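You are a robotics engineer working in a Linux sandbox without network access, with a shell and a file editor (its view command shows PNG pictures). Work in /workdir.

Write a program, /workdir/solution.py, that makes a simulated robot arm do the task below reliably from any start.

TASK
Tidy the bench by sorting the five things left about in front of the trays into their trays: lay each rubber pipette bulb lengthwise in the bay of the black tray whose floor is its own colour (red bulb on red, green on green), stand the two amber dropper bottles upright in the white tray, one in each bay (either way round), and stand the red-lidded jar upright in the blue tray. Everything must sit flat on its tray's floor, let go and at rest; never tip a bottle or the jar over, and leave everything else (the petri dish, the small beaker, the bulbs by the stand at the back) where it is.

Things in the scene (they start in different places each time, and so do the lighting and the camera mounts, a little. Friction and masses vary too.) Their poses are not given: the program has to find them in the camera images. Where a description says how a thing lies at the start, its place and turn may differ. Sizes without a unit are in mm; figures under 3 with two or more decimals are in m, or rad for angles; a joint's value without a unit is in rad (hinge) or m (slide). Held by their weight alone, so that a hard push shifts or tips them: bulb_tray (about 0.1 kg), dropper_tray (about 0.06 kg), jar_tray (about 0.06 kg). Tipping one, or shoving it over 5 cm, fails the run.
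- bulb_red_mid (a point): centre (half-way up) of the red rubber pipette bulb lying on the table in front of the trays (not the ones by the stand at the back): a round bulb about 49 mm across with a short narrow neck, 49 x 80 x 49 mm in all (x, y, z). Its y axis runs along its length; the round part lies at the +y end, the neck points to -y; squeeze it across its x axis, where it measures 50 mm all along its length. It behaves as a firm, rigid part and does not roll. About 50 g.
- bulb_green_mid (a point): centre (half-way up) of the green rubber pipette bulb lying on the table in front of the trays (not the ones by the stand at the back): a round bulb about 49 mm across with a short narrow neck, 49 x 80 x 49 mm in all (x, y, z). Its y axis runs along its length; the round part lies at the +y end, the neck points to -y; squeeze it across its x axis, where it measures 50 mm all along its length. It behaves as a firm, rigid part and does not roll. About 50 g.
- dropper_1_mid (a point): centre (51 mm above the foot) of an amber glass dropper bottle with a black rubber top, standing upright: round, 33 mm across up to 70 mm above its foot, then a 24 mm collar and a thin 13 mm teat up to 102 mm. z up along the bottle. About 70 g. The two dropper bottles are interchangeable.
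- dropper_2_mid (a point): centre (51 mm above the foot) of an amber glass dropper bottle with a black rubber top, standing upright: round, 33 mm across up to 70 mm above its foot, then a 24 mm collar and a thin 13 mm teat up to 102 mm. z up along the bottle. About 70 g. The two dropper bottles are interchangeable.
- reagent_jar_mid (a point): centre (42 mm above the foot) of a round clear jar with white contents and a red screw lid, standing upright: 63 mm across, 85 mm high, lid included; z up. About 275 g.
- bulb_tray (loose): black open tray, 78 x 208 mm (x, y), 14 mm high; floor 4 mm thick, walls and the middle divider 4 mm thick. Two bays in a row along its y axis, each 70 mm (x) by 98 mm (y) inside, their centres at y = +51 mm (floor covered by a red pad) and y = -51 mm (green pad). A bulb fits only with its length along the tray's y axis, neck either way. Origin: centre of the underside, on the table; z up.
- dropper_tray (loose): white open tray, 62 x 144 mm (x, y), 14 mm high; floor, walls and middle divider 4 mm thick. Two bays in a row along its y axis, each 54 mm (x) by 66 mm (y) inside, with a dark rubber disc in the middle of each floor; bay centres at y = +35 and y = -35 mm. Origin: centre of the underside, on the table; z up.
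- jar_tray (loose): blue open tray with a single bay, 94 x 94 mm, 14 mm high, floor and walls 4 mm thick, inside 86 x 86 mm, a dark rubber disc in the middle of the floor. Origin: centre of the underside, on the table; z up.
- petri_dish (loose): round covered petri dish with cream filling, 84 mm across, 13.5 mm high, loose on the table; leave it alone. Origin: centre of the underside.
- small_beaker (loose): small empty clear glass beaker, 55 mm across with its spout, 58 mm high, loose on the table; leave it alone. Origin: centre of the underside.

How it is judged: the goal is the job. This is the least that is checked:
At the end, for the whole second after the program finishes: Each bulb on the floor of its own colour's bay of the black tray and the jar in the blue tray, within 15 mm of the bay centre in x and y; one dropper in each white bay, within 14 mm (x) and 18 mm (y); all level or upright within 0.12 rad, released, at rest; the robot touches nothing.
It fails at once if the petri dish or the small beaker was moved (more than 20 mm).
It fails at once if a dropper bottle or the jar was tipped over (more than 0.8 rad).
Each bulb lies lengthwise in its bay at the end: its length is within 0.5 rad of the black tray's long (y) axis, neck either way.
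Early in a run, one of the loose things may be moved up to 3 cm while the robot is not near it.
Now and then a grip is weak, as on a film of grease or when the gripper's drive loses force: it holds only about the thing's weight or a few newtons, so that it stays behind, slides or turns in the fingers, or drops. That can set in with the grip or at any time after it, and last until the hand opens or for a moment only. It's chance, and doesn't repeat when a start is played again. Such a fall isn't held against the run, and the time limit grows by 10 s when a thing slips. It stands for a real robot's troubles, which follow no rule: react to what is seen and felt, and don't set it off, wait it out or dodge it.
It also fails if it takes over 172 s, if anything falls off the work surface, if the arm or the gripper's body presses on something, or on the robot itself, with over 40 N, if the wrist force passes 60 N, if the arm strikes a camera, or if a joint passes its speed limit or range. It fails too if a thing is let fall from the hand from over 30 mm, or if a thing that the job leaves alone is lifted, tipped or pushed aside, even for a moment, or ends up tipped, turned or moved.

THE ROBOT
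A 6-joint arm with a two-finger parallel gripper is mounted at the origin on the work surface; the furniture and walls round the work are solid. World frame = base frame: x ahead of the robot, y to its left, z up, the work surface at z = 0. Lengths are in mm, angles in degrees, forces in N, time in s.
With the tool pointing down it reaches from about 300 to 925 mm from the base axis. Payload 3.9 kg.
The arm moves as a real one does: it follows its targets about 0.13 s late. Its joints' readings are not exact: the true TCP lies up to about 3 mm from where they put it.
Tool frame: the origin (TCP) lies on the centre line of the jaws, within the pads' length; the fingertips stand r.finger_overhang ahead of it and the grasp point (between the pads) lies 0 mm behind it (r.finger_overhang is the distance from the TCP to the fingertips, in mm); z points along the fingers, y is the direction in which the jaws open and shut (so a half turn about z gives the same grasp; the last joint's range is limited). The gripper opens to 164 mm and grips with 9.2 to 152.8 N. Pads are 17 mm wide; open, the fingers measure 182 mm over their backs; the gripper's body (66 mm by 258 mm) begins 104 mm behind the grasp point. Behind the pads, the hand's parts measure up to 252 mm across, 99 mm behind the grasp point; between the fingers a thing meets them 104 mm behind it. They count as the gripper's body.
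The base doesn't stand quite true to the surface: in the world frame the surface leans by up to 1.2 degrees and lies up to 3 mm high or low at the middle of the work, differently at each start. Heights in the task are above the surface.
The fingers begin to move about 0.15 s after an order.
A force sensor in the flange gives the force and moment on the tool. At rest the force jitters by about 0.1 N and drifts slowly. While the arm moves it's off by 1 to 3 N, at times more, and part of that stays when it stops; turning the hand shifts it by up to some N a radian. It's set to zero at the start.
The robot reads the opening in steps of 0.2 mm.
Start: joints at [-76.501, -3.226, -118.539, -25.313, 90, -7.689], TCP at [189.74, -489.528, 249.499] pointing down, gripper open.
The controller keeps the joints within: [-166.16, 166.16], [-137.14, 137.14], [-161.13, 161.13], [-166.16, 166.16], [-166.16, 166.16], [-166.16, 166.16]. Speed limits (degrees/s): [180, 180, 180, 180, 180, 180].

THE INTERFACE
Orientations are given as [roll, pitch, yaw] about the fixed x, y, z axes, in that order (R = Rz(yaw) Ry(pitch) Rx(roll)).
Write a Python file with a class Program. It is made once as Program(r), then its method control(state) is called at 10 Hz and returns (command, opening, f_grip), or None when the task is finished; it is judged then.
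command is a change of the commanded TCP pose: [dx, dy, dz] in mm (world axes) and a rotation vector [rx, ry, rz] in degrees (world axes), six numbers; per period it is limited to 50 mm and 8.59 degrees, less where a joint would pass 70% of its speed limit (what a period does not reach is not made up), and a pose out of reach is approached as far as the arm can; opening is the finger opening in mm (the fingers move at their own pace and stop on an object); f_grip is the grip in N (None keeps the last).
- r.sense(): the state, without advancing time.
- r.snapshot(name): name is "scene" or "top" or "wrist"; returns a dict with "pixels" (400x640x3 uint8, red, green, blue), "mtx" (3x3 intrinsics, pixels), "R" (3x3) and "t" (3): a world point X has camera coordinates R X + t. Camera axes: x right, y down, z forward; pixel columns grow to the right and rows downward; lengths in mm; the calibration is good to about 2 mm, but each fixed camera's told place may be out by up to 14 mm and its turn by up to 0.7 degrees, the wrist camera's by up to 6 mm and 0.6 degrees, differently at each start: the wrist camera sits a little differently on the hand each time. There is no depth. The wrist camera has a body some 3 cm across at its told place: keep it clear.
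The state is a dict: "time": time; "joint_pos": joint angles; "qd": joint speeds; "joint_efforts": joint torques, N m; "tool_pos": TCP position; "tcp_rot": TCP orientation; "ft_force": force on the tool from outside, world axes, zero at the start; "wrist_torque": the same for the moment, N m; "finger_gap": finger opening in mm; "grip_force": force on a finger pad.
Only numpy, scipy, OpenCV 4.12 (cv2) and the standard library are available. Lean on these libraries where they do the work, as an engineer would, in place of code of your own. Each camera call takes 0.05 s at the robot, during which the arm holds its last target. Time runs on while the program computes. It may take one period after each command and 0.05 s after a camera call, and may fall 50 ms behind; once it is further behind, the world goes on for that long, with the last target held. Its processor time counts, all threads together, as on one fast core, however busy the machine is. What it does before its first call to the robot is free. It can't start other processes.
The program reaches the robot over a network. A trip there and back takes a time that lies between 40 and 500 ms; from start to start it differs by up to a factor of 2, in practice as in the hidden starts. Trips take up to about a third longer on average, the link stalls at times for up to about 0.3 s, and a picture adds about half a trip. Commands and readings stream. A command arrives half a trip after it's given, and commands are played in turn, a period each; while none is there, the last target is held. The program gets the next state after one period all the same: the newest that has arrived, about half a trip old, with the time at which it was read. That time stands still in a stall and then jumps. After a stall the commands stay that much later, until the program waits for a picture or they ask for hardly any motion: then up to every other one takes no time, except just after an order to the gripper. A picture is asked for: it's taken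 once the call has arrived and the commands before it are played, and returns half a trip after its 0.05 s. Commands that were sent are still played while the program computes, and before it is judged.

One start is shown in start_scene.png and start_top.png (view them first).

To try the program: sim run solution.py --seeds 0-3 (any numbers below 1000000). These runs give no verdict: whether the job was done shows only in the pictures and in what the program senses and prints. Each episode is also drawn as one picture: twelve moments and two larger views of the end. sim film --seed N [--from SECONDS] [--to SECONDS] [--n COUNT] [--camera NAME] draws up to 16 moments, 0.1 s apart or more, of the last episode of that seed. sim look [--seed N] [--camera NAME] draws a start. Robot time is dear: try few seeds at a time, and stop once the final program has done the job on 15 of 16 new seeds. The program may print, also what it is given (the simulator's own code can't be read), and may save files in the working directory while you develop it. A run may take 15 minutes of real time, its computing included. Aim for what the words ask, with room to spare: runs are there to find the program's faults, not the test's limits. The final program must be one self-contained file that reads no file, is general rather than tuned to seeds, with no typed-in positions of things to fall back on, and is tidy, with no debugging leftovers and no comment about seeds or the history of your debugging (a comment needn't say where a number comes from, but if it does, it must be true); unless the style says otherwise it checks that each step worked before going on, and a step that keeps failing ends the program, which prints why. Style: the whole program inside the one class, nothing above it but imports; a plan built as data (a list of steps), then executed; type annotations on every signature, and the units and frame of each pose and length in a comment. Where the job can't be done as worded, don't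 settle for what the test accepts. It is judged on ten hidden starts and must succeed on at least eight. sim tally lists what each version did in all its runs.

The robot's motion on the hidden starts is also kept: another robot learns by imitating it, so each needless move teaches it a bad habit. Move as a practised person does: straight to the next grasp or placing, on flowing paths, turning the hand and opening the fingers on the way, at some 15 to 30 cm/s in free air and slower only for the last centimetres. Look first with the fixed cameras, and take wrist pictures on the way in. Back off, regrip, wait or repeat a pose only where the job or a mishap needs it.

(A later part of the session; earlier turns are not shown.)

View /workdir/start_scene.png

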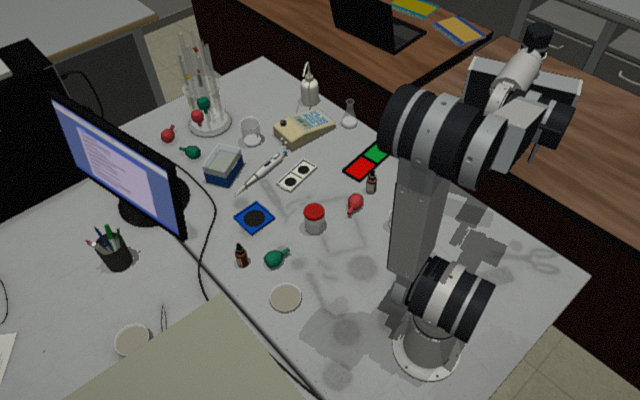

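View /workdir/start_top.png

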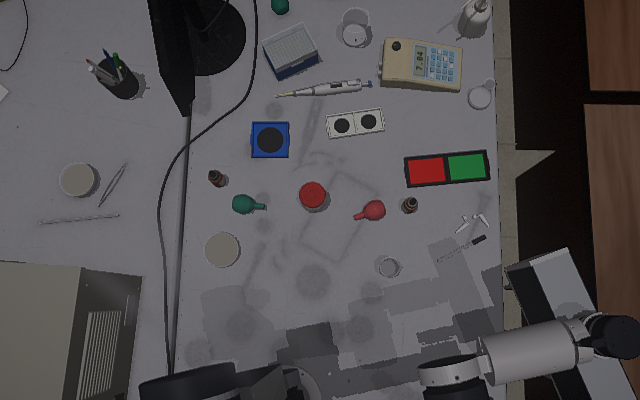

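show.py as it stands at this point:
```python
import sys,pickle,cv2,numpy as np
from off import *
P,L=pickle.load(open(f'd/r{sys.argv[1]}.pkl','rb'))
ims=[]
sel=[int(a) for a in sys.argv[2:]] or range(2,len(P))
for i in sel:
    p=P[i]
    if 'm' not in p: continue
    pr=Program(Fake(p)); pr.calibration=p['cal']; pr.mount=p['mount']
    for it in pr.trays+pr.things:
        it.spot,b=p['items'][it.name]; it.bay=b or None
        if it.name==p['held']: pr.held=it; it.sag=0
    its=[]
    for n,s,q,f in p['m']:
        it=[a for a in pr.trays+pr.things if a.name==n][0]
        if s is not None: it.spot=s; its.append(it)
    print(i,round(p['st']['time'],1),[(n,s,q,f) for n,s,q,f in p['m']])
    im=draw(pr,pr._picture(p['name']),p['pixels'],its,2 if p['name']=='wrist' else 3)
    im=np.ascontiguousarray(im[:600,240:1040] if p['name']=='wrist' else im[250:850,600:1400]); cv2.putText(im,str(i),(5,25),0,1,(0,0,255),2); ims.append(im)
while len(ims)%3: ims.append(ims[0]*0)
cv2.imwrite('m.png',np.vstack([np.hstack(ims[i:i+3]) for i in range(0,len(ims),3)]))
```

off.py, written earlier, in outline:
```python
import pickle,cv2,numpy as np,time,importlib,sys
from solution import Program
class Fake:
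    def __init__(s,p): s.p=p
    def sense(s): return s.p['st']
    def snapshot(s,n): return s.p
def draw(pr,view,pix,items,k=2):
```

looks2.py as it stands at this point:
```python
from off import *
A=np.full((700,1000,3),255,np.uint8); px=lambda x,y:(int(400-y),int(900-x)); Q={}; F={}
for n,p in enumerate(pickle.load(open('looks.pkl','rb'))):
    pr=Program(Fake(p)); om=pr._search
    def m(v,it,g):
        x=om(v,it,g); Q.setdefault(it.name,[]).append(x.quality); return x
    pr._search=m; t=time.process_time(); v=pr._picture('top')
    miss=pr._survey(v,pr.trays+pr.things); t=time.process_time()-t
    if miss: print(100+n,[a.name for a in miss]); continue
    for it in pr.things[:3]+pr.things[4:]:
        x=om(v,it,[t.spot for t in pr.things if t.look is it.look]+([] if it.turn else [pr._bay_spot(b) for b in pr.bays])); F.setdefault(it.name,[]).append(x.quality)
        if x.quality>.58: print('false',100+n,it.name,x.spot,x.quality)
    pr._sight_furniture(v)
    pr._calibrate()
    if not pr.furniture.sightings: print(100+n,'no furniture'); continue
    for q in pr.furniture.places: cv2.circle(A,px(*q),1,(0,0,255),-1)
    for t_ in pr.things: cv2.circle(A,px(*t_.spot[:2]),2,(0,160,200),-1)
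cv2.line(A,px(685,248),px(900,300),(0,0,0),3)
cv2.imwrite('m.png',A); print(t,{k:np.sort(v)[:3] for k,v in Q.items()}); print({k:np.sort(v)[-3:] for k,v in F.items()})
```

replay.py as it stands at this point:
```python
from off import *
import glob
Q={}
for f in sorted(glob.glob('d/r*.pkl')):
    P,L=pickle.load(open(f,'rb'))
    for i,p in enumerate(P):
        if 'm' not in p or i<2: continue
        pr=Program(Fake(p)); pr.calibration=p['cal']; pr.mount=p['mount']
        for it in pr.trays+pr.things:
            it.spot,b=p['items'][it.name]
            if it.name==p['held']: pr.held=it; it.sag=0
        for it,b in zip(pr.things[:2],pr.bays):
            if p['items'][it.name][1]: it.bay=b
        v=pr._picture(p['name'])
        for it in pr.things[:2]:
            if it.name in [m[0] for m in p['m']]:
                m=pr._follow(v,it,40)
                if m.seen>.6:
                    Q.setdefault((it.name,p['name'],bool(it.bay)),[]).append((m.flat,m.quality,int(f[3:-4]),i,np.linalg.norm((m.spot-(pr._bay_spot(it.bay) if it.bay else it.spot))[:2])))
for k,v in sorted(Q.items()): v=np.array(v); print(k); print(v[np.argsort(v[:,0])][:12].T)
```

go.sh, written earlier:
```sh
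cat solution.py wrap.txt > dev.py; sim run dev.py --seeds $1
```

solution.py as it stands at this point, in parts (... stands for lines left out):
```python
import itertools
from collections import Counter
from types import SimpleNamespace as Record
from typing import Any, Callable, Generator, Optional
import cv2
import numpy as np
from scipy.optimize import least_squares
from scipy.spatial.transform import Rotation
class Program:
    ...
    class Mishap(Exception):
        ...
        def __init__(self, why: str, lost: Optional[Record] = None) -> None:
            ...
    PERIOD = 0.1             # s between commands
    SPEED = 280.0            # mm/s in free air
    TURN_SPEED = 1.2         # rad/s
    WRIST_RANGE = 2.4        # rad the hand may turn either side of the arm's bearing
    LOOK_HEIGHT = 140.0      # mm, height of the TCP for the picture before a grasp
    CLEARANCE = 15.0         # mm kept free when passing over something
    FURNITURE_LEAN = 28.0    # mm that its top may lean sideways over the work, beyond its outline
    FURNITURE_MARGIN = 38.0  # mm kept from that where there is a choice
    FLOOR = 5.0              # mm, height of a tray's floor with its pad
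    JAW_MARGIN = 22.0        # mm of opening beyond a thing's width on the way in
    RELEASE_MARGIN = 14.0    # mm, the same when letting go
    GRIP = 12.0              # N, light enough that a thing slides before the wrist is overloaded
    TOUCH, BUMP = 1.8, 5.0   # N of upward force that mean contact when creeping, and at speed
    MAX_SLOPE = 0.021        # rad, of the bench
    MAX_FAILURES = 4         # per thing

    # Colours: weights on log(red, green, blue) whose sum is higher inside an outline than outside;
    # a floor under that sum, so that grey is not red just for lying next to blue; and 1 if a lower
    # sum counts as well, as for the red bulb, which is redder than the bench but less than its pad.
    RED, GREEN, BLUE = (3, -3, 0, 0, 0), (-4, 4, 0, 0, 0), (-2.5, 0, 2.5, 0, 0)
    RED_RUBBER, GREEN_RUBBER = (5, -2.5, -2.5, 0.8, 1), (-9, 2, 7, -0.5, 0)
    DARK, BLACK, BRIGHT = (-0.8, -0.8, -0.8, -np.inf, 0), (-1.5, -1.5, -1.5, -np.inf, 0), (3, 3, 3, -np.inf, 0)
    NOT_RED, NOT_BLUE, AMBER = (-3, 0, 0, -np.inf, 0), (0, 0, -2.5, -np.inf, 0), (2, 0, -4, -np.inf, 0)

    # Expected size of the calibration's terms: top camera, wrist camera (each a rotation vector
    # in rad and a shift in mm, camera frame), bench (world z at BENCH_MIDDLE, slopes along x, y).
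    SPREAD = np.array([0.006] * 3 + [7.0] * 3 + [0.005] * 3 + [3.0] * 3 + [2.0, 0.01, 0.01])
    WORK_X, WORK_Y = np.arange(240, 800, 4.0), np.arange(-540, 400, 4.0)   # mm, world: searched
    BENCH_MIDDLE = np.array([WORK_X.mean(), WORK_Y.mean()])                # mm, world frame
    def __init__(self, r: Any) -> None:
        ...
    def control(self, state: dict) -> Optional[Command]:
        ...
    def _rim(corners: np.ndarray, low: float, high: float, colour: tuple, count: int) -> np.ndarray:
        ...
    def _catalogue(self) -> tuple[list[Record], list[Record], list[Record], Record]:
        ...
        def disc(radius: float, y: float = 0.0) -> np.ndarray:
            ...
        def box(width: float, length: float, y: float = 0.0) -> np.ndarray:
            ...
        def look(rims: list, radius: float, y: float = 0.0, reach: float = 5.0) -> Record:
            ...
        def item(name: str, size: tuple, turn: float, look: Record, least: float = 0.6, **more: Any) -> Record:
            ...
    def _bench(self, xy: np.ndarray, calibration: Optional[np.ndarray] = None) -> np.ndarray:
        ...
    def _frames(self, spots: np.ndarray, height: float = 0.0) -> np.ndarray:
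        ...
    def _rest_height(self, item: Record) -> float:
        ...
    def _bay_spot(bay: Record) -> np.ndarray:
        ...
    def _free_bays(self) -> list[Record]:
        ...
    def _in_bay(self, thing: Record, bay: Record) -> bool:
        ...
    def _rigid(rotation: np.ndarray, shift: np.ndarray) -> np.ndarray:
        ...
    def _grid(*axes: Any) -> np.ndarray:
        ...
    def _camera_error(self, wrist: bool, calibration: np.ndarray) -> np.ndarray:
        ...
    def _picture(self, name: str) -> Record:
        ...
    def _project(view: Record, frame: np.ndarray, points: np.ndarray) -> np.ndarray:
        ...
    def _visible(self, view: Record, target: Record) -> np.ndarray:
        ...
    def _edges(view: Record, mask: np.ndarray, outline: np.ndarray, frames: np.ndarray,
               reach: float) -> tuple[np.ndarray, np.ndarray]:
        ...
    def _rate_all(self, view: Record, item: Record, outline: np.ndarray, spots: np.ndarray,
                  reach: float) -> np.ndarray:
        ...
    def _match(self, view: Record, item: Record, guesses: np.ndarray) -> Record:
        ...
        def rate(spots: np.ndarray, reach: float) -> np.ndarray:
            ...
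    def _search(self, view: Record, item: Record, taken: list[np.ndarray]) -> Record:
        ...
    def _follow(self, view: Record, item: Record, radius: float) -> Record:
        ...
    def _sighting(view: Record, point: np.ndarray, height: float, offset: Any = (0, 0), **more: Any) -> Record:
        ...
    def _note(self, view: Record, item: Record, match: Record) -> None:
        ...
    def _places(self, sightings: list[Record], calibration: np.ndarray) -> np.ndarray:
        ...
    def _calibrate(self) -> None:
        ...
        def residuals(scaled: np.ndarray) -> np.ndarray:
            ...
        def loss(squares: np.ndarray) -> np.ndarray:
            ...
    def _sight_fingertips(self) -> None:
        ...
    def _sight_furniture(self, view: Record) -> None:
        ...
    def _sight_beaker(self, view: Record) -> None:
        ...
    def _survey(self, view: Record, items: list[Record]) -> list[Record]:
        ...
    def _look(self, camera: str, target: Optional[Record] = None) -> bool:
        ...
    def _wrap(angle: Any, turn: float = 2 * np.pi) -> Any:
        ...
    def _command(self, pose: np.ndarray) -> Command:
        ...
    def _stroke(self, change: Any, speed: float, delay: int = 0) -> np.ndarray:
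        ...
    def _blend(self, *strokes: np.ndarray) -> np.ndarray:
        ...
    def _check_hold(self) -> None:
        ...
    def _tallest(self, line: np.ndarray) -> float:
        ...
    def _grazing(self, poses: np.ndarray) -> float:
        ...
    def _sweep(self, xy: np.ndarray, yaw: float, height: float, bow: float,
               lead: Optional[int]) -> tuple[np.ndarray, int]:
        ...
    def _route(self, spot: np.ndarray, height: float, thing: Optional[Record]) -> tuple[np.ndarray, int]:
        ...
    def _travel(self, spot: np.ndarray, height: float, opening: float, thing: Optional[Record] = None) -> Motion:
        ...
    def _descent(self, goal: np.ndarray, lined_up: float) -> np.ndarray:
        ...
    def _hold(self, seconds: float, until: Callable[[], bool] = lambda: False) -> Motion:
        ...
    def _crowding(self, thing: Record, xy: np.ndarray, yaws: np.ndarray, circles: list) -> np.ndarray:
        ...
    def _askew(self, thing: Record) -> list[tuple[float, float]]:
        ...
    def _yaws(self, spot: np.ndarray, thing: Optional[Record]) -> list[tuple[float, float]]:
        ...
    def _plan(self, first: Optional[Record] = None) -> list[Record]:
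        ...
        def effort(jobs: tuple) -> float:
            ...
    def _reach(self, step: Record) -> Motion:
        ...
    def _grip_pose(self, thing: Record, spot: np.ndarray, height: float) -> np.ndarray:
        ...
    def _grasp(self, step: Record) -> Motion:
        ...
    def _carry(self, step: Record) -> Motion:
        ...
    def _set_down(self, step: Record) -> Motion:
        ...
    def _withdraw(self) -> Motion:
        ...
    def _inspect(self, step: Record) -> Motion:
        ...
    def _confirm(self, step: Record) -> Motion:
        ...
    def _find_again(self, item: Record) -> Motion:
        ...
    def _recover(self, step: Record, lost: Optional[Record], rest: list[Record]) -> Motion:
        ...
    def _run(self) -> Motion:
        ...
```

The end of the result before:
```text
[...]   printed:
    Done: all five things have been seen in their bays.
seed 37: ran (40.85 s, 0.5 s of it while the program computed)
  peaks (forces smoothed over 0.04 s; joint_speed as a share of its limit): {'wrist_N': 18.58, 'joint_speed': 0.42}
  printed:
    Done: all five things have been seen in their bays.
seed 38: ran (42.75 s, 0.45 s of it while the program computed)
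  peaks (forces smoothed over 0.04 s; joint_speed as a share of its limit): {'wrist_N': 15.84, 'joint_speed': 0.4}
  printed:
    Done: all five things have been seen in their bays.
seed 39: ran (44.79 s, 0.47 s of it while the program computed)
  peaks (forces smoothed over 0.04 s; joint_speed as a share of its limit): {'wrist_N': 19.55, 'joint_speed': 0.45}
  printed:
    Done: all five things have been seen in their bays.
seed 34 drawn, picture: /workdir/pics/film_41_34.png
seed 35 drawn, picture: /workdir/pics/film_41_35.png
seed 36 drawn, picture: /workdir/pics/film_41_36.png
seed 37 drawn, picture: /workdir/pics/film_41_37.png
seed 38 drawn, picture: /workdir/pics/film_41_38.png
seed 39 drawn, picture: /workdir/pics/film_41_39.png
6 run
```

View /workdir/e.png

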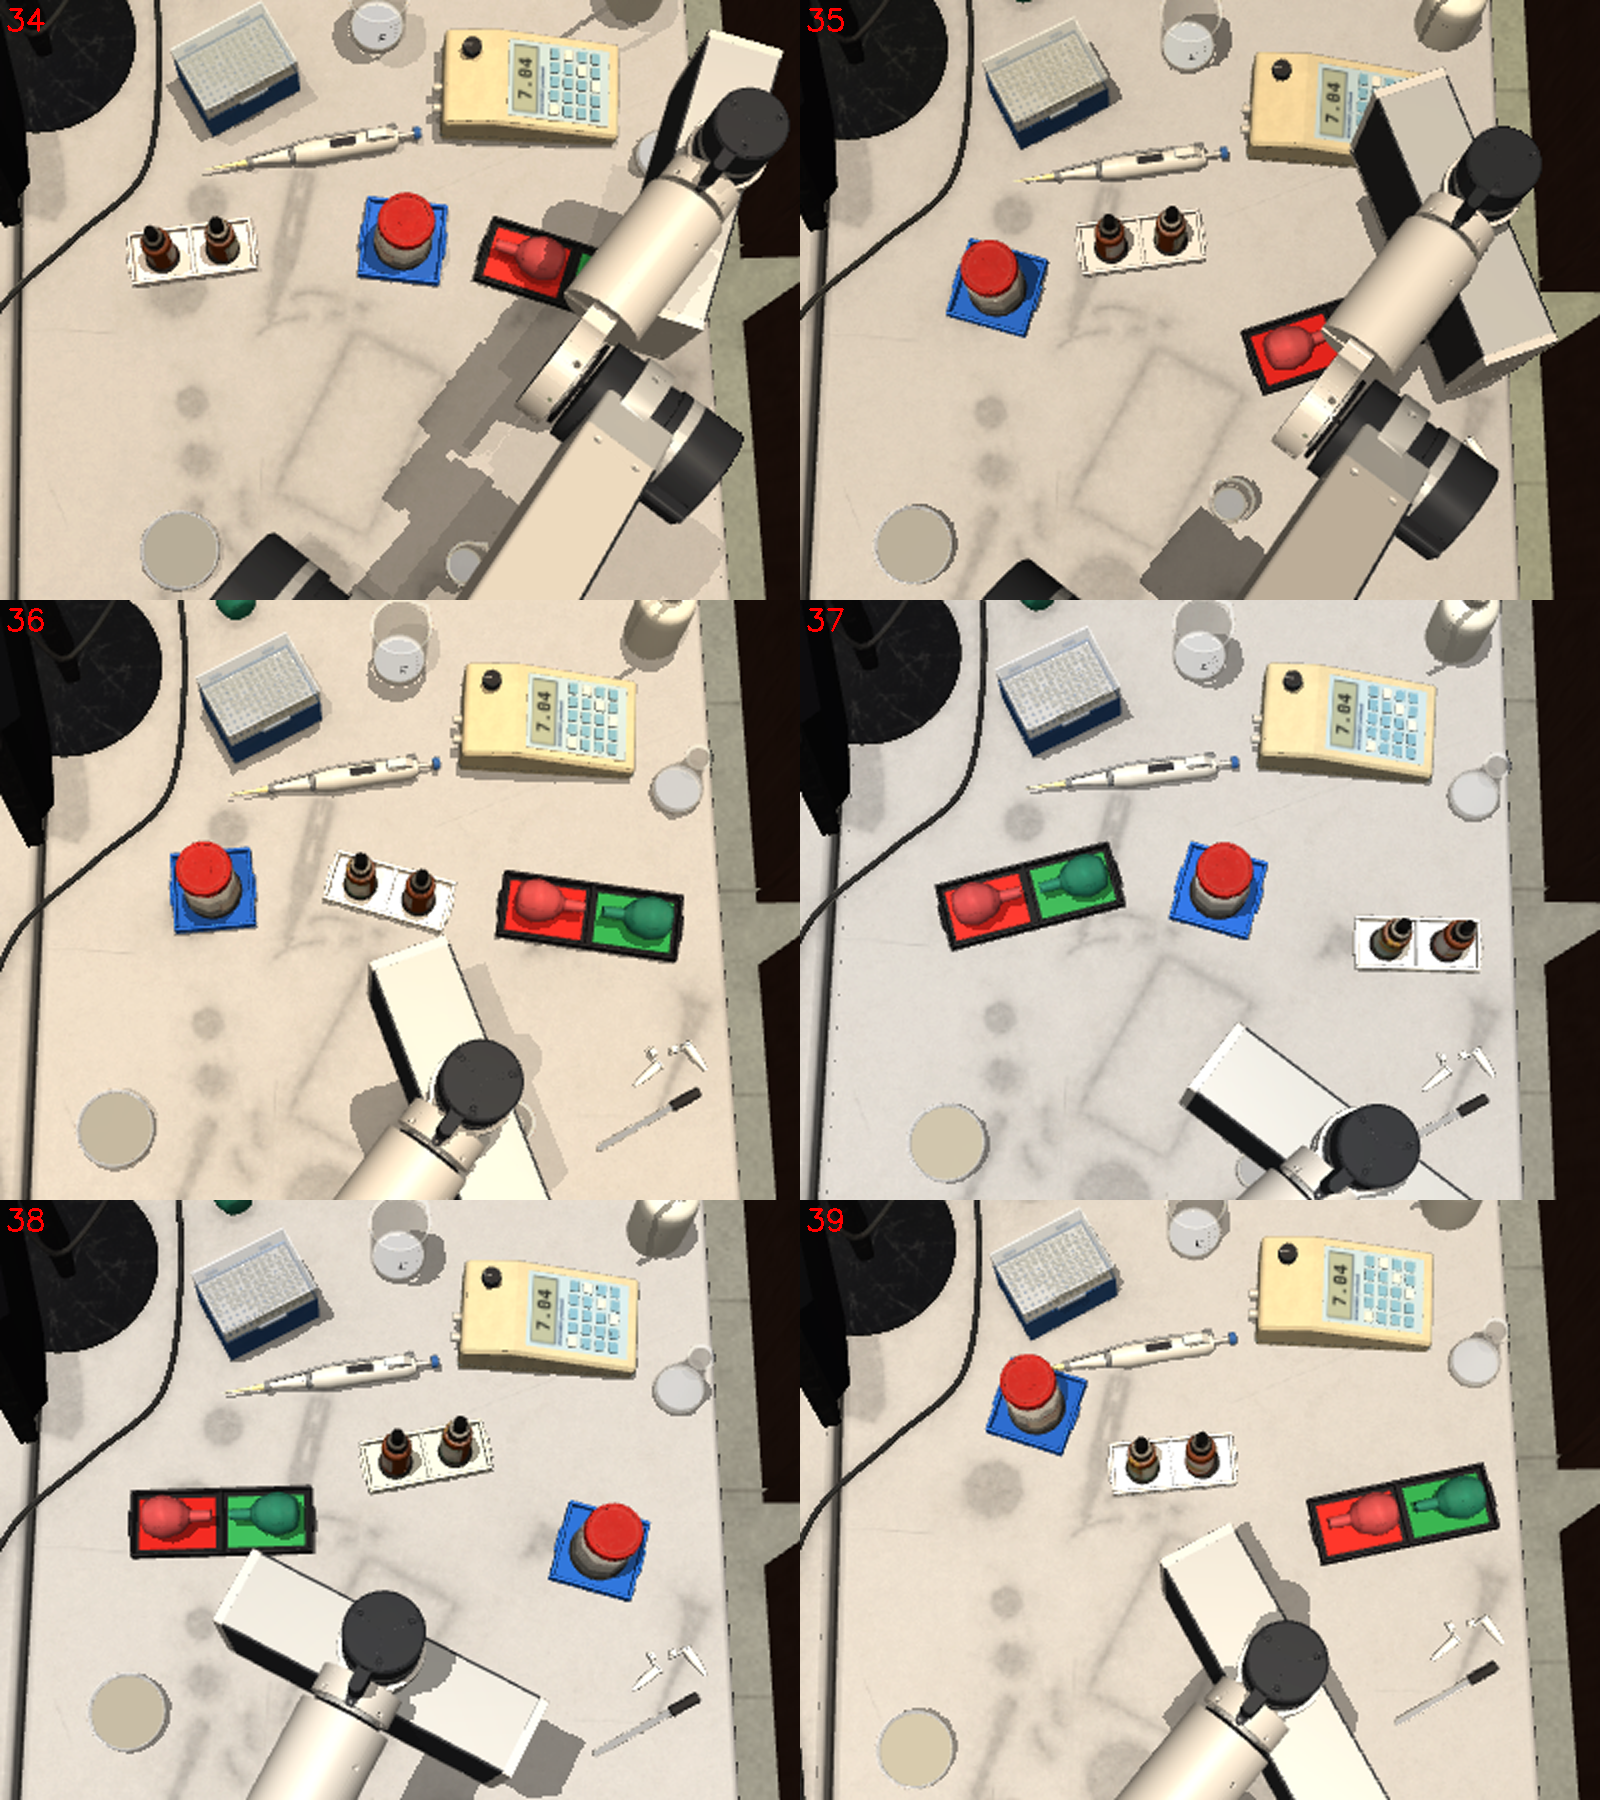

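```bash
cd /workdir && sim film --seed 34 --from 41.5 --to 45.2 --n 9 --camera top; sim film --seed 35 --from 42 --to 45.6 --n 9 --camera top; python3 show.py 45020 12 14
```

```text
picture: /workdir/pics/part_2_34.png
picture: /workdir/pics/part_3_35.png
12 38.9 [('black tray', array([ 605.38, -335.62,    0.11]), 0.96, 0.35), ('white tray', array([672.56, 107.83,   2.86]), 0.35, 0.44), ('blue tray', array([692.64, -91.  ,   0.1 ]), 1.0, 0.36), ('red bulb', array([ 603.71, -283.69,    0.1 ]), 0.97, 1.0), ('green bulb', array([ 613.44, -390.75,    3.29]), 0.69, 1.0), ('dropper 1', array([662.54, 100.47,  -0.85]), 0.91, 1.0), ('dropper 2', array([643.01,  34.38,  -0.95]), 0.88, 1.0), ('jar', array([694.47, -90.37,   0.87]), 1.0, 1.0)]
14 40.9 [('black tray', array([ 602.25, -335.06,    0.07]), 0.91, 0.36), ('red bulb', array([ 600.23, -282.92,    0.09]), 0.89, 1.0), ('green bulb', array([ 607.64, -391.84,    3.22]), 0.74, 1.0)]
```

View /workdir/pics/part_2_34.png

View /workdir/pics/part_3_35.png

View /workdir/m.png

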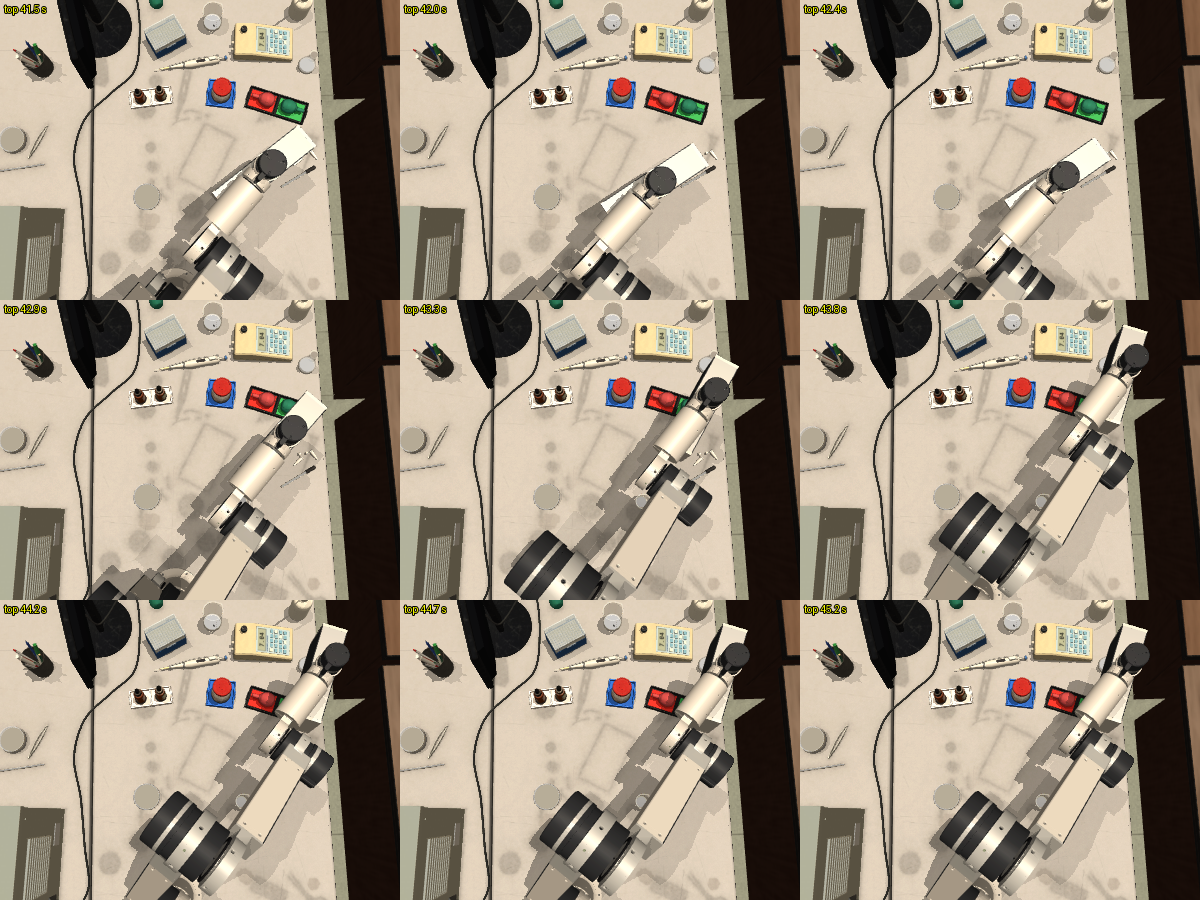

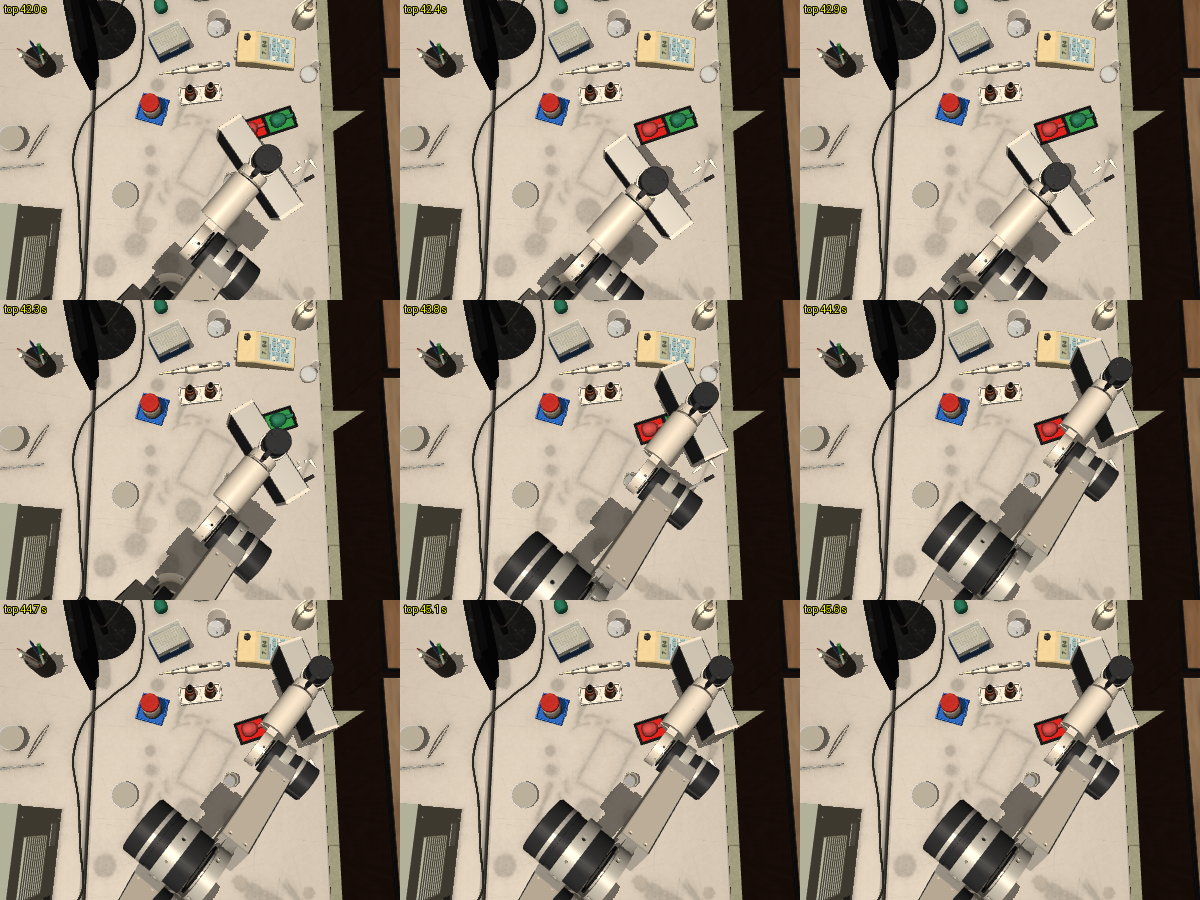

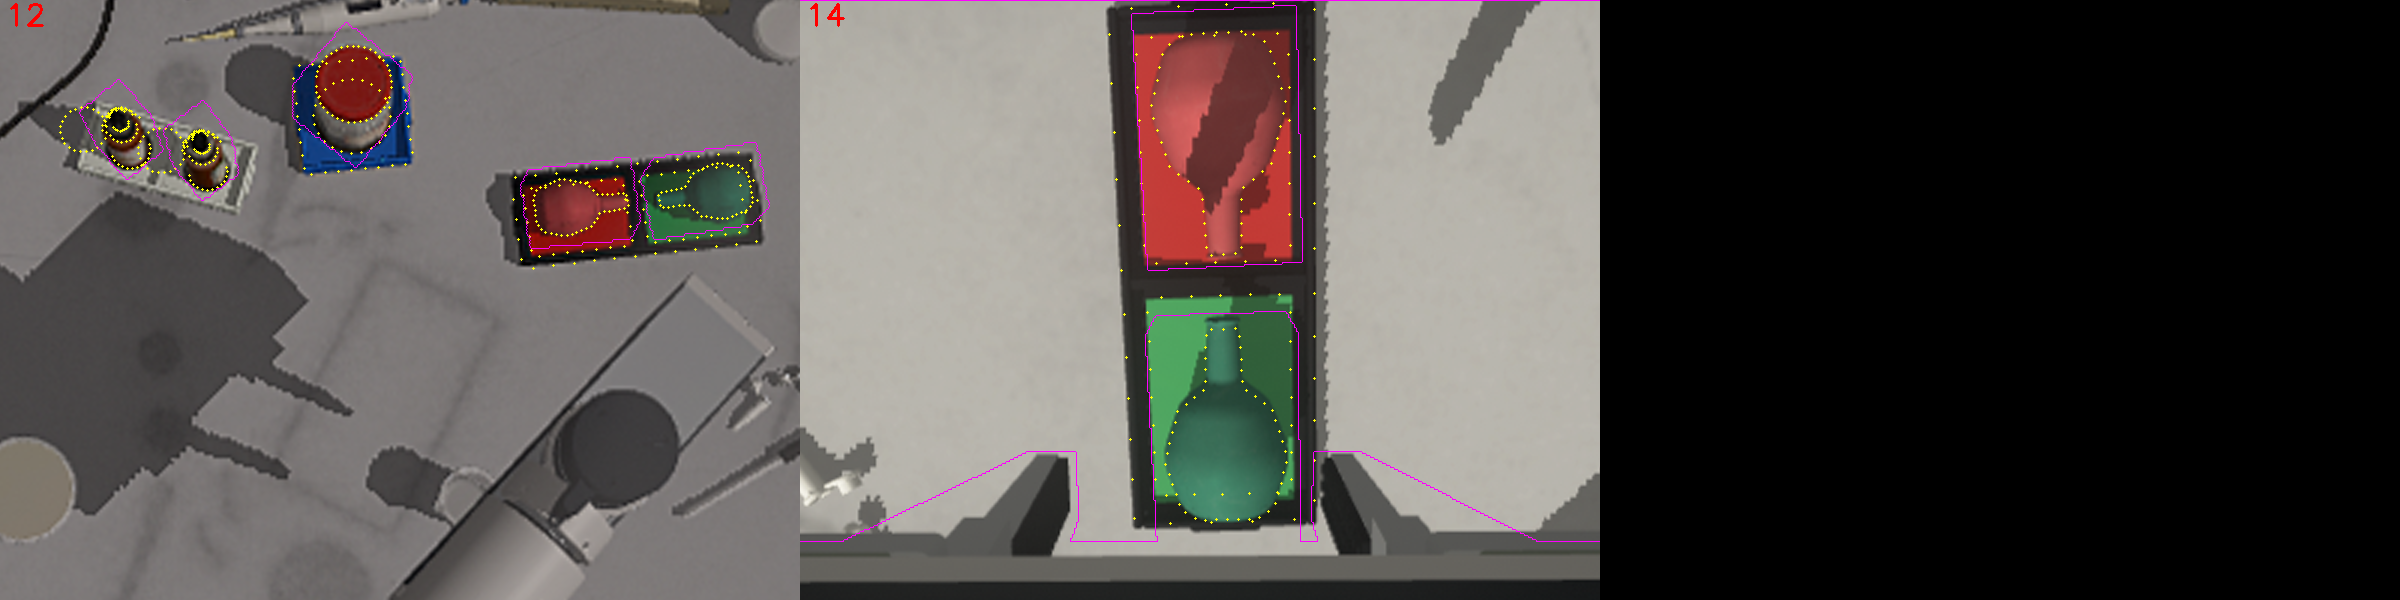

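```bash
cd /workdir && sim film --seed 34 --from 42 --to 42 --n 1 --camera top; sim film --seed 35 --from 42.5 --to 42.5 --n 1 --camera top; python3 -c "
import cv2,glob,pickle
for f in sorted(glob.glob('pics/part_[45]_3*')): print(f,cv2.imread(f).shape)
P,L=pickle.load(open('d/r45020.pkl','rb')); print(P[0]['mtx'],P[0]['R'],P[0]['t'])"
```

```text
picture: /workdir/pics/part_4_34.png
picture: /workdir/pics/part_5_35.png
pics/part_4_34.png (450, 1200, 3)
pics/part_5_35.png (450, 1200, 3)
[[544.97062726   0.         323.56475416]
 [  0.         544.97062726 199.73042022]
 [  0.           0.           1.        ]] [[-0.01787975 -0.99912331  0.03785402]
 [-0.98558615  0.01124212 -0.16880033]
 [ 0.16822678 -0.0403265  -0.9849231 ]] [-109.93523319  475.78618353 1314.25845827]
```

```bash
cd /workdir && cat > green.py <<'E'
from off import *
import glob
P,L=pickle.load(open('d/r45020.pkl','rb')); base=P[0]
def conv(im):
    im=cv2.resize(im,(533,400),interpolation=cv2.INTER_AREA); return dict(base,pixels=cv2.copyMakeBorder(im,0,0,55,52,cv2.BORDER_REPLICATE)[...,::-1].copy())
full=[('34',conv(cv2.imread('pics/part_4_34.png')[:,:600])),('35',conv(cv2.imread('pics/part_5_35.png')[:,:600]))]
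for s in (36,37,38,39): full.append((str(s),conv(cv2.imread(f'pics/film_41_{s}.png')[675:,600:])))
for f in sorted(glob.glob('d/r*.pkl')):
    P,L=pickle.load(open(f,'rb')); t=[p for p in P[2:] if p['name']=='top']
    if t and '92803' not in f: full.append((f[3:-4],t[-1]))
empty=[(i,p) for i,p in enumerate(pickle.load(open('looks.pkl','rb')))]
def run(data,colour=None):
    out=[]
    for n,p in data:
        pr=Program(Fake(p)); v=pr._picture('top'); 
        if n not in C: pr._survey(v,pr.trays[:1]); C[n]=pr.trays[0].spot
        if C[n] is None: continue
        pr.trays[0].spot=C[n]; it=pr.things[1]; b=pr.bays[1]; it.bay=b
        if colour is not None: it.look.outline[:,6:]=colour
        ms=[]
        for f in (0,np.pi):
            it.spot=pr._bay_spot(b)+[0,0,f]; ms.append(pr._follow(v,it,40))
        m=max(ms,key=lambda m:m.quality); it.spot=m.spot
        out.append((n,round(float(m.quality),2),bool(m.flat),bool(pr._in_bay(it,b)),round(float(np.linalg.norm((m.spot-pr._bay_spot(b))[:2])),1)))
    return out
C={}
if __name__=='__main__':
    for col in (None,(-9,2,7,-1.5,0),(-9,2,7,-np.inf,0),(-9,0,9,-2,0),(-12,2,10,-0.7,0),(-12,4,8,0,0),(-9,2,7,-0.5,1)):
        o=run(full,col); e=run(empty,col)
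        print(col); print('  full',sorted(o,key=lambda a:a[1])[:6],[a for a in o if not(a[2] and a[3])]); print('  empty',sorted(e,key=lambda a:-a[1])[:3])
E
python3 green.py
```

```text
None
  full [('34849', 0.63, False, True, 6.0), ('79930', 0.69, False, True, 6.5), ('45020', 0.7, True, True, 4.8), ('16779', 0.83, True, True, 2.8), ('29011', 0.87, True, True, 6.1), ('75818', 0.92, True, True, 3.6)] [('34849', 0.63, False, True, 6.0), ('79930', 0.69, False, True, 6.5)]
  empty [(10, 0.6, False, False, 20.6), (3, 0.58, False, False, 18.6), (6, 0.56, False, False, 23.0)]
(-9, 2, 7, -1.5, 0)
  full [('34849', 0.63, False, True, 6.0), ('79930', 0.69, False, True, 6.5), ('45020', 0.7, True, True, 4.8), ('16779', 0.83, True, True, 2.8), ('29011', 0.87, True, True, 6.1), ('75818', 0.92, True, True, 3.6)] [('34849', 0.63, False, True, 6.0), ('79930', 0.69, False, True, 6.5)]
  empty [(10, 0.6, False, False, 20.6), (3, 0.58, False, False, 18.6), (6, 0.56, False, False, 23.0)]
(-9, 2, 7, -inf, 0)
  full [('34849', 0.63, False, True, 6.0), ('79930', 0.69, False, True, 6.5), ('45020', 0.7, True, True, 4.8), ('16779', 0.83, True, True, 2.8), ('29011', 0.87, True, True, 6.1), ('75818', 0.92, True, True, 3.6)] [('34849', 0.63, False, True, 6.0), ('79930', 0.69, False, True, 6.5)]
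  empty [(10, 0.6, False, False, 20.6), (3, 0.58, False, False, 18.6), (50, 0.57, False, False, 22.2)]
(-9, 0, 9, -2, 0)
  full [('34849', 0.74, True, True, 6.4), ('45020', 0.77, True, True, 4.2), ('79930', 0.8, True, True, 4.7), ('16779', 0.95, True, True, 2.4), ('29011', 0.96, True, True, 5.8), ('39', 0.97, True, True, 0.5)] []
  empty [(3, 0.57, False, False, 18.4), (10, 0.57, False, False, 20.9), (55, 0.55, False, True, 7.5)]
(-12, 2, 10, -0.7, 0)
  full [('34849', 0.71, False, True, 5.5), ('79930', 0.76, True, True, 6.3), ('45020', 0.77, True, True, 4.9), ('16779', 0.91, True, True, 2.7), ('29011', 0.94, True, True, 6.1), ('75818', 0.97, True, True, 3.5)] [('34849', 0.71, False, True, 5.5)]
  empty [(10, 0.63, False, False, 20.8), (32, 0.62, False, True, 7.5), (3, 0.61, False, False, 18.6)]
(-12, 4, 8, 0, 0)
  full [('34849', 0.63, False, True, 5.6), ('45020', 0.69, True, True, 5.0), ('79930', 0.71, False, True, 6.2), ('16779', 0.81, True, True, 6.7), ('29011', 0.84, True, True, 4.8), ('75818', 0.9, True, True, 3.6)] [('34849', 0.63, False, True, 5.6), ('79930', 0.71, False, True, 6.2)]
  empty [(10, 0.63, True, False, 20.5), (32, 0.62, False, True, 7.5), (3, 0.6, False, False, 18.8)]
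(-9, 2, 7, -0.5, 1)
  full [('45020', 0.71, True, True, 3.0), ('34849', 0.74, True, True, 7.9), ('79930', 0.78, True, True, 3.6), ('16779', 0.83, True, True, 2.8), ('29011', 0.88, True, True, 4.6), ('75818', 0.92, True, True, 3.6)] []
  empty [(11, 0.63, True, False, 22.3), (57, 0.63, False, False, 22.7), (6, 0.62, False, False, 23.6)]
```

```bash
cd /workdir && python3 - <<'E'
from green import *
print(run(full[:6]))
E
python3 looks2.py; sed -i 's/(-9, 2, 7, -0.5, 0)/(-9, 0, 9, -0.5, 0)/' solution.py; python3 looks2.py; python3 replay.py | grep -A3 green; cp solution.py v18.py;  sed -i 's/(-9, 0, 9, -0.5, 0)/(-9, 2, 7, -0.5, 0)/' solution.py; bash go.sh 34-35
```

```text
[('34', 0.97, True, True, 1.1), ('35', 0.94, True, True, 2.4), ('36', 0.94, True, True, 1.5), ('37', 0.98, True, True, 1.1), ('38', 0.95, True, True, 2.8), ('39', 0.94, True, True, 0.5)]
false 100 green bulb [689.65  68.84   2.04] 0.5882842540740967
false 101 red bulb [504.69 225.11   1.36] 0.6044712464014689
false 101 green bulb [ 574.66 -465.09    5.26] 0.6857919692993164
false 102 green bulb [ 572.87 -354.89    4.19] 0.6107843716939291
false 103 red bulb [511.65 201.78   5.64] 0.615945021311442
false 103 green bulb [649.44  22.18   5.37] 0.5809802611668905
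false 104 red bulb [543.5  -54.2    0.52] 0.6204560200373331
false 104 green bulb [ 643.72 -141.29    1.29] 0.6120177904764811
false 105 red bulb [491.23  97.37   2.89] 0.6431057453155518
false 105 green bulb [635.66 119.77   4.25] 0.5941937367121378
false 106 red bulb [475.84  98.38   1.17] 0.617254892985026
false 106 green bulb [ 634.65 -127.4     0.15] 0.6634820302327474
false 107 green bulb [638.09  -9.46   5.16] 0.6156807343165079
false 109 red bulb [ 468.5  -190.53    3.17] 0.615299383799235
false 109 green bulb [ 582.5  -349.57    4.94] 0.5868260065714518
false 110 red bulb [587.53  75.25   5.93] 0.6408431529998779
false 110 green bulb [ 671.88 -181.29    2.75] 0.6486291488011678
false 111 red bulb [663.35   6.9   -0.  ] 0.6864988009134928
false 111 green bulb [ 628.57 -432.16    2.68] 0.6322766542434692
false 112 red bulb [ 491.72 -361.21    2.57] 0.6245432694753011
false 112 green bulb [692.36  20.41   4.73] 0.6433659394582113
false 113 green bulb [661.44 122.1    0.6 ] 0.6128056844075521
false 114 red bulb [499.8  102.05   0.06] 0.6569434007008871
false 114 green bulb [639.15 107.7    2.71] 0.5831771691640218
false 115 red bulb [534.84 190.71   6.18] 0.593674898147583
false 116 green bulb [615.51  28.97   4.38] 0.5814293622970581
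false 117 red bulb [649.81 -99.28   3.4 ] 0.6563120285669962
false 117 green bulb [ 602.61 -319.63    1.58] 0.627413272857666
false 118 red bulb [ 528.75 -142.53    0.68] 0.6442669630050659
false 118 green bulb [ 580.33 -376.77    3.05] 0.6666522026062012
false 119 green bulb [ 650.24 -203.15    1.31] 0.6112431685129801
false 120 red bulb [445.99 -78.72   2.37] 0.5995419025421143
false 121 green bulb [ 633.83 -307.91    4.02] 0.6015110413233439
false 122 green bulb [ 559.92 -264.63    4.29] 0.603155771891276
false 123 red bulb [703.78 -82.07   5.58] 0.6582650740941366
false 124 red bulb [498.08 194.24   0.75] 0.620236357053121
false 125 green bulb [633.88  68.91   3.07] 0.6042921543121338
false 126 red bulb [517.86 115.33   4.81] 0.6108004649480184
false 126 green bulb [669.8   70.84   0.36] 0.6090448300043741
false 127 green bulb [686.87  69.45   4.59] 0.6279104550679525
false 128 green bulb [721.94  22.86   0.53] 0.5940383275349935
false 129 red bulb [ 513.96 -329.94    0.11] 0.6197186311086019
false 130 red bulb [ 537.69 -313.41    3.19] 0.5992070436477661
false 130 green bulb [664.79 113.26   4.29] 0.6557802756627401
false 131 red bulb [530.52 181.06   0.19] 0.6625330845514933
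false 131 green bulb [680.39 -26.65   5.28] 0.5822316408157349
false 132 red bulb [446.37 212.43   0.48] 0.5921278397242228
false 132 green bulb [ 616.98 -410.98    2.82] 0.6362540324529012
false 133 green bulb [ 647.21 -213.01    2.04] 0.6473456621170044
false 134 red bulb [635.47  75.95   0.6 ] 0.6716259320576986
false 134 green bulb [ 715.77 -188.66    3.05] 0.6180846691131592
false 135 green bulb [ 669.02 -164.15    2.95] 0.5871455669403076
false 136 red bulb [551.68 219.73   0.9 ] 0.6298801898956299
false 136 green bulb [ 551.49 -371.3     1.22] 0.5865519841512045
false 137 red bulb [441.89 -84.24   2.93] 0.6729654471079508
false 137 green bulb [636.28  79.77   6.08] 0.613186240196228
false 139 green bulb [ 660.93 -129.7     4.02] 0.6174477736155192
false 140 red bulb [ 668.73 -141.04    2.66] 0.6678545475006104
false 140 green bulb [ 570.7  -373.08    0.39] 0.6567291816075643
false 142 green bulb [654.01  82.44   0.17] 0.6143107414245605
false 143 green bulb [ 668.38 -145.48    0.45] 0.615750233332316
false 145 red bulb [506.06 232.1    4.72] 0.639269232749939
false 145 green bulb [ 704.91 -213.11    5.34] 0.635330080986023
false 147 red bulb [531.17 132.98   6.17] 0.6281505823135376
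false 147 green bulb [ 644.87 -348.3     3.04] 0.6546502113342285
false 148 red bulb [510.76 240.27   3.28] 0.6430258353551229
false 149 red bulb [514.88 160.23   0.48] 0.6429969072341919
false 149 green bulb [624.41 139.09   4.14] 0.6244817574818929
false 150 red bulb [ 419.17 -126.4     4.08] 0.6485668023427328
false 150 green bulb [ 603.97 -421.49    5.38] 0.6999378204345703
false 151 green bulb [ 555.09 -311.77    3.05] 0.5936103661855062
false 152 red bulb [521.31 167.16   2.72] 0.6266093651453654
false 152 green bulb [ 571.46 -388.68    2.77] 0.60886283715566
false 153 green bulb [ 598.84 -380.82    4.07] 0.6357324123382568
false 154 red bulb [664.99 101.65   2.9 ] 0.6254925727844238
false 154 green bulb [653.18  34.06   4.28] 0.5978145599365234
false 155 red bulb [ 524.1  -267.31    1.63] 0.6502956549326578
false 156 red bulb [ 591.36 -310.89    5.98] 0.6062862873077393
false 156 green bulb [725.17  -8.72   2.82] 0.6482686599095663
false 157 red bulb [ 453.39 -293.94    0.12] 0.6104725201924642
false 157 green bulb [706.23  -9.84   5.16] 0.6912883917490641
false 158 green bulb [ 548.95 -411.27    4.54] 0.6283340454101562
false 159 red bulb [ 498.6  -158.64    3.28] 0.6544806162516276
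false 159 green bulb [ 583.89 -390.55    5.24] 0.5883318583170573
1.0346716479999998 {'black tray': array([0.91, 0.94, 0.94]), 'white tray': array([0.94, 0.96, 0.96]), 'blue tray': array([0.89, 0.94, 0.94]), 'red bulb': array([0.88, 0.89, 0.9 ]), 'green bulb': array([0.9 , 0.92, 0.95]), 'dropper 1': array([0.76, 0.79, 0.8 ]), 'dropper 2': array([0.72, 0.74, 0.76]), 'jar': array([0.95, 0.96, 0.97])}
{'red bulb': array([0.67, 0.67, 0.69]), 'green bulb': array([0.69, 0.69, 0.7 ]), 'dropper 1': array([0.56, 0.56, 0.58]), 'jar': array([0.41, 0.42, 0.42])}
false 100 green bulb [689.27  68.83   2.04] 0.5900500218073527
false 101 red bulb [504.69 225.11   1.36] 0.6044712464014689
false 101 green bulb [ 574.83 -465.13    5.27] 0.6917285124460856
false 102 green bulb [ 572.99 -354.86    4.19] 0.6313586235046387
false 103 red bulb [511.65 201.78   5.64] 0.615945021311442
false 103 green bulb [649.38  22.1    5.36] 0.5877847671508789
false 104 red bulb [543.5  -54.2    0.52] 0.6204560200373331
false 104 green bulb [ 643.74 -141.31    1.3 ] 0.6289304892222086
false 105 red bulb [491.23  97.37   2.89] 0.6431057453155518
false 105 green bulb [635.86 119.73   4.25] 0.6047431627909342
false 106 red bulb [475.84  98.38   1.17] 0.617254892985026
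false 106 green bulb [ 634.86 -127.45    0.16] 0.6677552064259847
false 107 green bulb [638.4   -9.53   5.15] 0.6177615722020467
false 109 red bulb [ 468.5  -190.53    3.17] 0.615299383799235
false 109 green bulb [ 561.57 -346.18    1.06] 0.58207106590271
false 110 red bulb [587.53  75.25   5.93] 0.6408431529998779
false 110 green bulb [ 672.15 -181.44    2.75] 0.6457477410634359
false 111 red bulb [663.35   6.9   -0.  ] 0.6864988009134928
false 111 green bulb [ 628.77 -432.25    2.67] 0.6437162558237711
false 112 red bulb [ 491.72 -361.21    2.57] 0.6245432694753011
false 112 green bulb [692.81  20.2    4.72] 0.6483870347340902
false 113 green bulb [661.53 122.29   0.6 ] 0.617948571840922
false 114 red bulb [499.8  102.05   0.06] 0.6569434007008871
false 114 green bulb [639.26 107.6    2.7 ] 0.5973808765411377
false 115 red bulb [534.84 190.71   6.18] 0.593674898147583
false 116 green bulb [615.6   28.99   4.38] 0.6017450491587321
false 117 red bulb [649.81 -99.28   3.4 ] 0.6563120285669962
false 117 green bulb [ 602.55 -319.59    1.58] 0.6276696523030599
false 118 red bulb [ 528.75 -142.53    0.68] 0.6442669630050659
false 118 green bulb [ 580.43 -376.87    3.05] 0.6728987693786621
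false 119 green bulb [ 650.13 -203.14    1.31] 0.6212379932403564
false 120 red bulb [445.99 -78.72   2.37] 0.5995419025421143
false 120 green bulb [727.18 -34.06   2.7 ] 0.626797596613566
false 121 green bulb [ 633.92 -307.86    4.02] 0.6113981405893961
false 122 green bulb [ 560.11 -264.58    4.29] 0.6264184713363647
false 123 red bulb [703.78 -82.07   5.58] 0.6582650740941366
false 124 red bulb [498.08 194.24   0.75] 0.620236357053121
false 125 green bulb [633.96  68.84   3.07] 0.6207449038823446
false 126 red bulb [517.86 115.33   4.81] 0.6108004649480184
false 126 green bulb [669.89  70.93   0.36] 0.6113390922546387
false 127 green bulb [666.06  65.1    2.14] 0.6157382726669312
false 128 green bulb [722.13  22.91   0.53] 0.5885545015335083
false 129 red bulb [ 513.96 -329.94    0.11] 0.6197186311086019
false 130 red bulb [ 537.69 -313.41    3.19] 0.5992070436477661
false 130 green bulb [664.87 113.17   4.29] 0.6563582817713419
false 131 red bulb [530.52 181.06   0.19] 0.6625330845514933
false 131 green bulb [680.55 -26.67   5.28] 0.5986634492874146
false 132 red bulb [446.37 212.43   0.48] 0.5921278397242228
false 132 green bulb [ 617.05 -411.04    2.82] 0.6362060705820719
false 133 green bulb [ 688.51 -226.92    0.33] 0.6562598546346029
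false 134 red bulb [635.47  75.95   0.6 ] 0.6716259320576986
false 134 green bulb [ 715.88 -188.69    3.05] 0.6258998314539591
false 135 green bulb [ 669.2  -164.31    2.94] 0.5974789460500082
false 136 red bulb [551.68 219.73   0.9 ] 0.6298801898956299
false 136 green bulb [ 551.66 -371.37    1.22] 0.5880656639734904
false 137 red bulb [441.89 -84.24   2.93] 0.6729654471079508
false 137 green bulb [636.25  79.73   6.08] 0.6244726975758871
false 138 green bulb [ 617.62 -364.43    3.09] 0.5908110936482748
false 139 green bulb [ 661.05 -129.63    4.02] 0.6311089992523193
false 140 red bulb [ 668.73 -141.04    2.66] 0.6678545475006104
false 140 green bulb [ 570.81 -373.11    0.39] 0.6676123936971029
false 141 green bulb [ 651.14 -156.03    5.31] 0.6473729610443115
false 142 green bulb [654.09  82.46   0.17] 0.6209486325581869
false 143 green bulb [ 668.43 -145.48    0.45] 0.6225927273432413
false 145 red bulb [506.06 232.1    4.72] 0.639269232749939
false 145 green bulb [ 704.99 -213.14    5.34] 0.6422881682713827
false 147 red bulb [531.17 132.98   6.17] 0.6281505823135376
false 147 green bulb [ 629.37 -374.3     5.31] 0.6586450735727946
false 148 red bulb [510.76 240.27   3.28] 0.6430258353551229
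false 148 green bulb [ 609.49 -359.56    5.04] 0.5878862539927164
false 149 red bulb [514.88 160.23   0.48] 0.6429969072341919
false 149 green bulb [624.51 139.21   4.14] 0.6430419286092123
false 150 red bulb [ 419.17 -126.4     4.08] 0.6485668023427328
false 150 green bulb [ 604.01 -421.49    5.38] 0.7062316735585531
false 151 green bulb [ 555.16 -311.77    3.04] 0.5992486079533895
false 152 red bulb [521.31 167.16   2.72] 0.6266093651453654
false 152 green bulb [ 570.98 -388.04    2.83] 0.587786595026652
false 153 green bulb [ 598.94 -380.81    4.07] 0.644073486328125
false 154 red bulb [664.99 101.65   2.9 ] 0.6254925727844238
false 155 red bulb [ 524.1  -267.31    1.63] 0.6502956549326578
false 156 red bulb [ 591.36 -310.89    5.98] 0.6062862873077393
false 156 green bulb [725.28  -8.77   2.82] 0.6522084871927897
false 157 red bulb [ 453.39 -293.94    0.12] 0.6104725201924642
false 157 green bulb [679.76  49.66   1.99] 0.662534236907959
false 158 green bulb [ 548.99 -411.14    4.54] 0.6349475781122843
false 159 red bulb [ 498.6  -158.64    3.28] 0.6544806162516276
false 159 green bulb [ 583.95 -390.58    5.24] 0.5950179894765218
1.1465109380000058 {'black tray': array([0.91, 0.94, 0.94]), 'white tray': array([0.94, 0.96, 0.96]), 'blue tray': array([0.89, 0.94, 0.94]), 'red bulb': array([0.88, 0.89, 0.9 ]), 'green bulb': array([0.85, 0.88, 0.93]), 'dropper 1': array([0.76, 0.79, 0.8 ]), 'dropper 2': array([0.72, 0.74, 0.76]), 'jar': array([0.95, 0.96, 0.97])}
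{'red bulb': array([0.67, 0.67, 0.69]), 'green bulb': array([0.67, 0.69, 0.71]), 'dropper 1': array([0.56, 0.56, 0.58]), 'jar': array([0.41, 0.42, 0.42])}
('green bulb', 'top', True)
[[    0.       0.       1.       1.       1.       1.       1.       1.       1.       1.       1.       1.  ]
 [    0.81     0.9      0.99     0.99     0.74     0.98     0.95     0.96     0.76     0.99     0.99     0.99]
 [92803.   92803.   10798.   12514.   34849.   35375.   16779.   29011.   45020.   49908.   53509.   53762.  ]
--
('green bulb', 'wrist', False)
[[    0.       0.       0.       1.       1.       1.       1.       1.       1.       1.       1.       1.  ]
 [    1.       0.99     0.9      0.97     0.99     1.       0.88     1.       0.99     1.       1.       1.  ]
 [67992.   79930.   92803.   10798.   12514.   12514.   10798.   10798.   16779.   29011.   34849.   35375.  ]
--
('green bulb', 'wrist', True)
[[    0.       0.       0.       1.       1.       1.       1.       1.       1.       1.       1.       1.  ]
 [    0.97     0.99     0.83     0.97     0.87     0.93     0.99     0.97     0.86     0.98     0.87     0.93]
 [29011.   29011.   92803.   16779.   29011.   34849.   34849.   16779.   45020.   49908.   49908.   53509.  ]
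seed 34: ran (47.54 s, 0.42 s of it while the program computed)
  peaks (forces smoothed over 0.04 s; joint_speed as a share of its limit): {'wrist_N': 19.27, 'joint_speed': 0.43}
  printed:
    tag 18678
    sag dropper 1 12.2 _carry 6.543418345972896
    At 12.5 s the dropper 1 slipped in the fingers.
    sag dropper 2 23.8 _carry 6.788419284566771
    Done: all five things have been seen in their bays.
    touch [0.8, -1.7, 2.4, -1.5, -0.8] pics 16 tips 2 furn 89 4 bench [-2.1 -0.2  0.2]
    dropper 1 [-1.7  0.1] 0.84 red bulb [ 2.1 -0.3] 0.85 green bulb [ 1.3 -1.3] 0.96 dropper 2 [-1.7 -0.6] 0.85 jar [-0.5  0.7] 0.96
seed 35: ran (45.91 s, 0.42 s of it while the program computed)
  peaks (forces smoothed over 0.04 s; joint_speed as a share of its limit): {'wrist_N': 11.73, 'joint_speed': 0.44}
  printed:
    tag 40739
    sag dropper 1 11.2 _carry 2.146048037102446
    At 11.5 s the dropper 1 slipped in the fingers.
    Done: all five things have been seen in their bays.
    touch [-4.5, -1.0, 0.1, -2.8, -0.9] pics 16 tips 2 furn 88 0 bench [-0.1 -0.1  0.5]
    red bulb [-0.4  0.7] 0.92 dropper 1 [3.  0.6] 0.83 jar [1.3 0.6] 0.96 dropper 2 [-0.5 -0.4] 0.8 green bulb [ 1.5 -0.1] 0.94
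seed 34 drawn, picture: /workdir/pics/film_43_34.png
seed 35 drawn, picture: /workdir/pics/film_43_35.png
2 run
```

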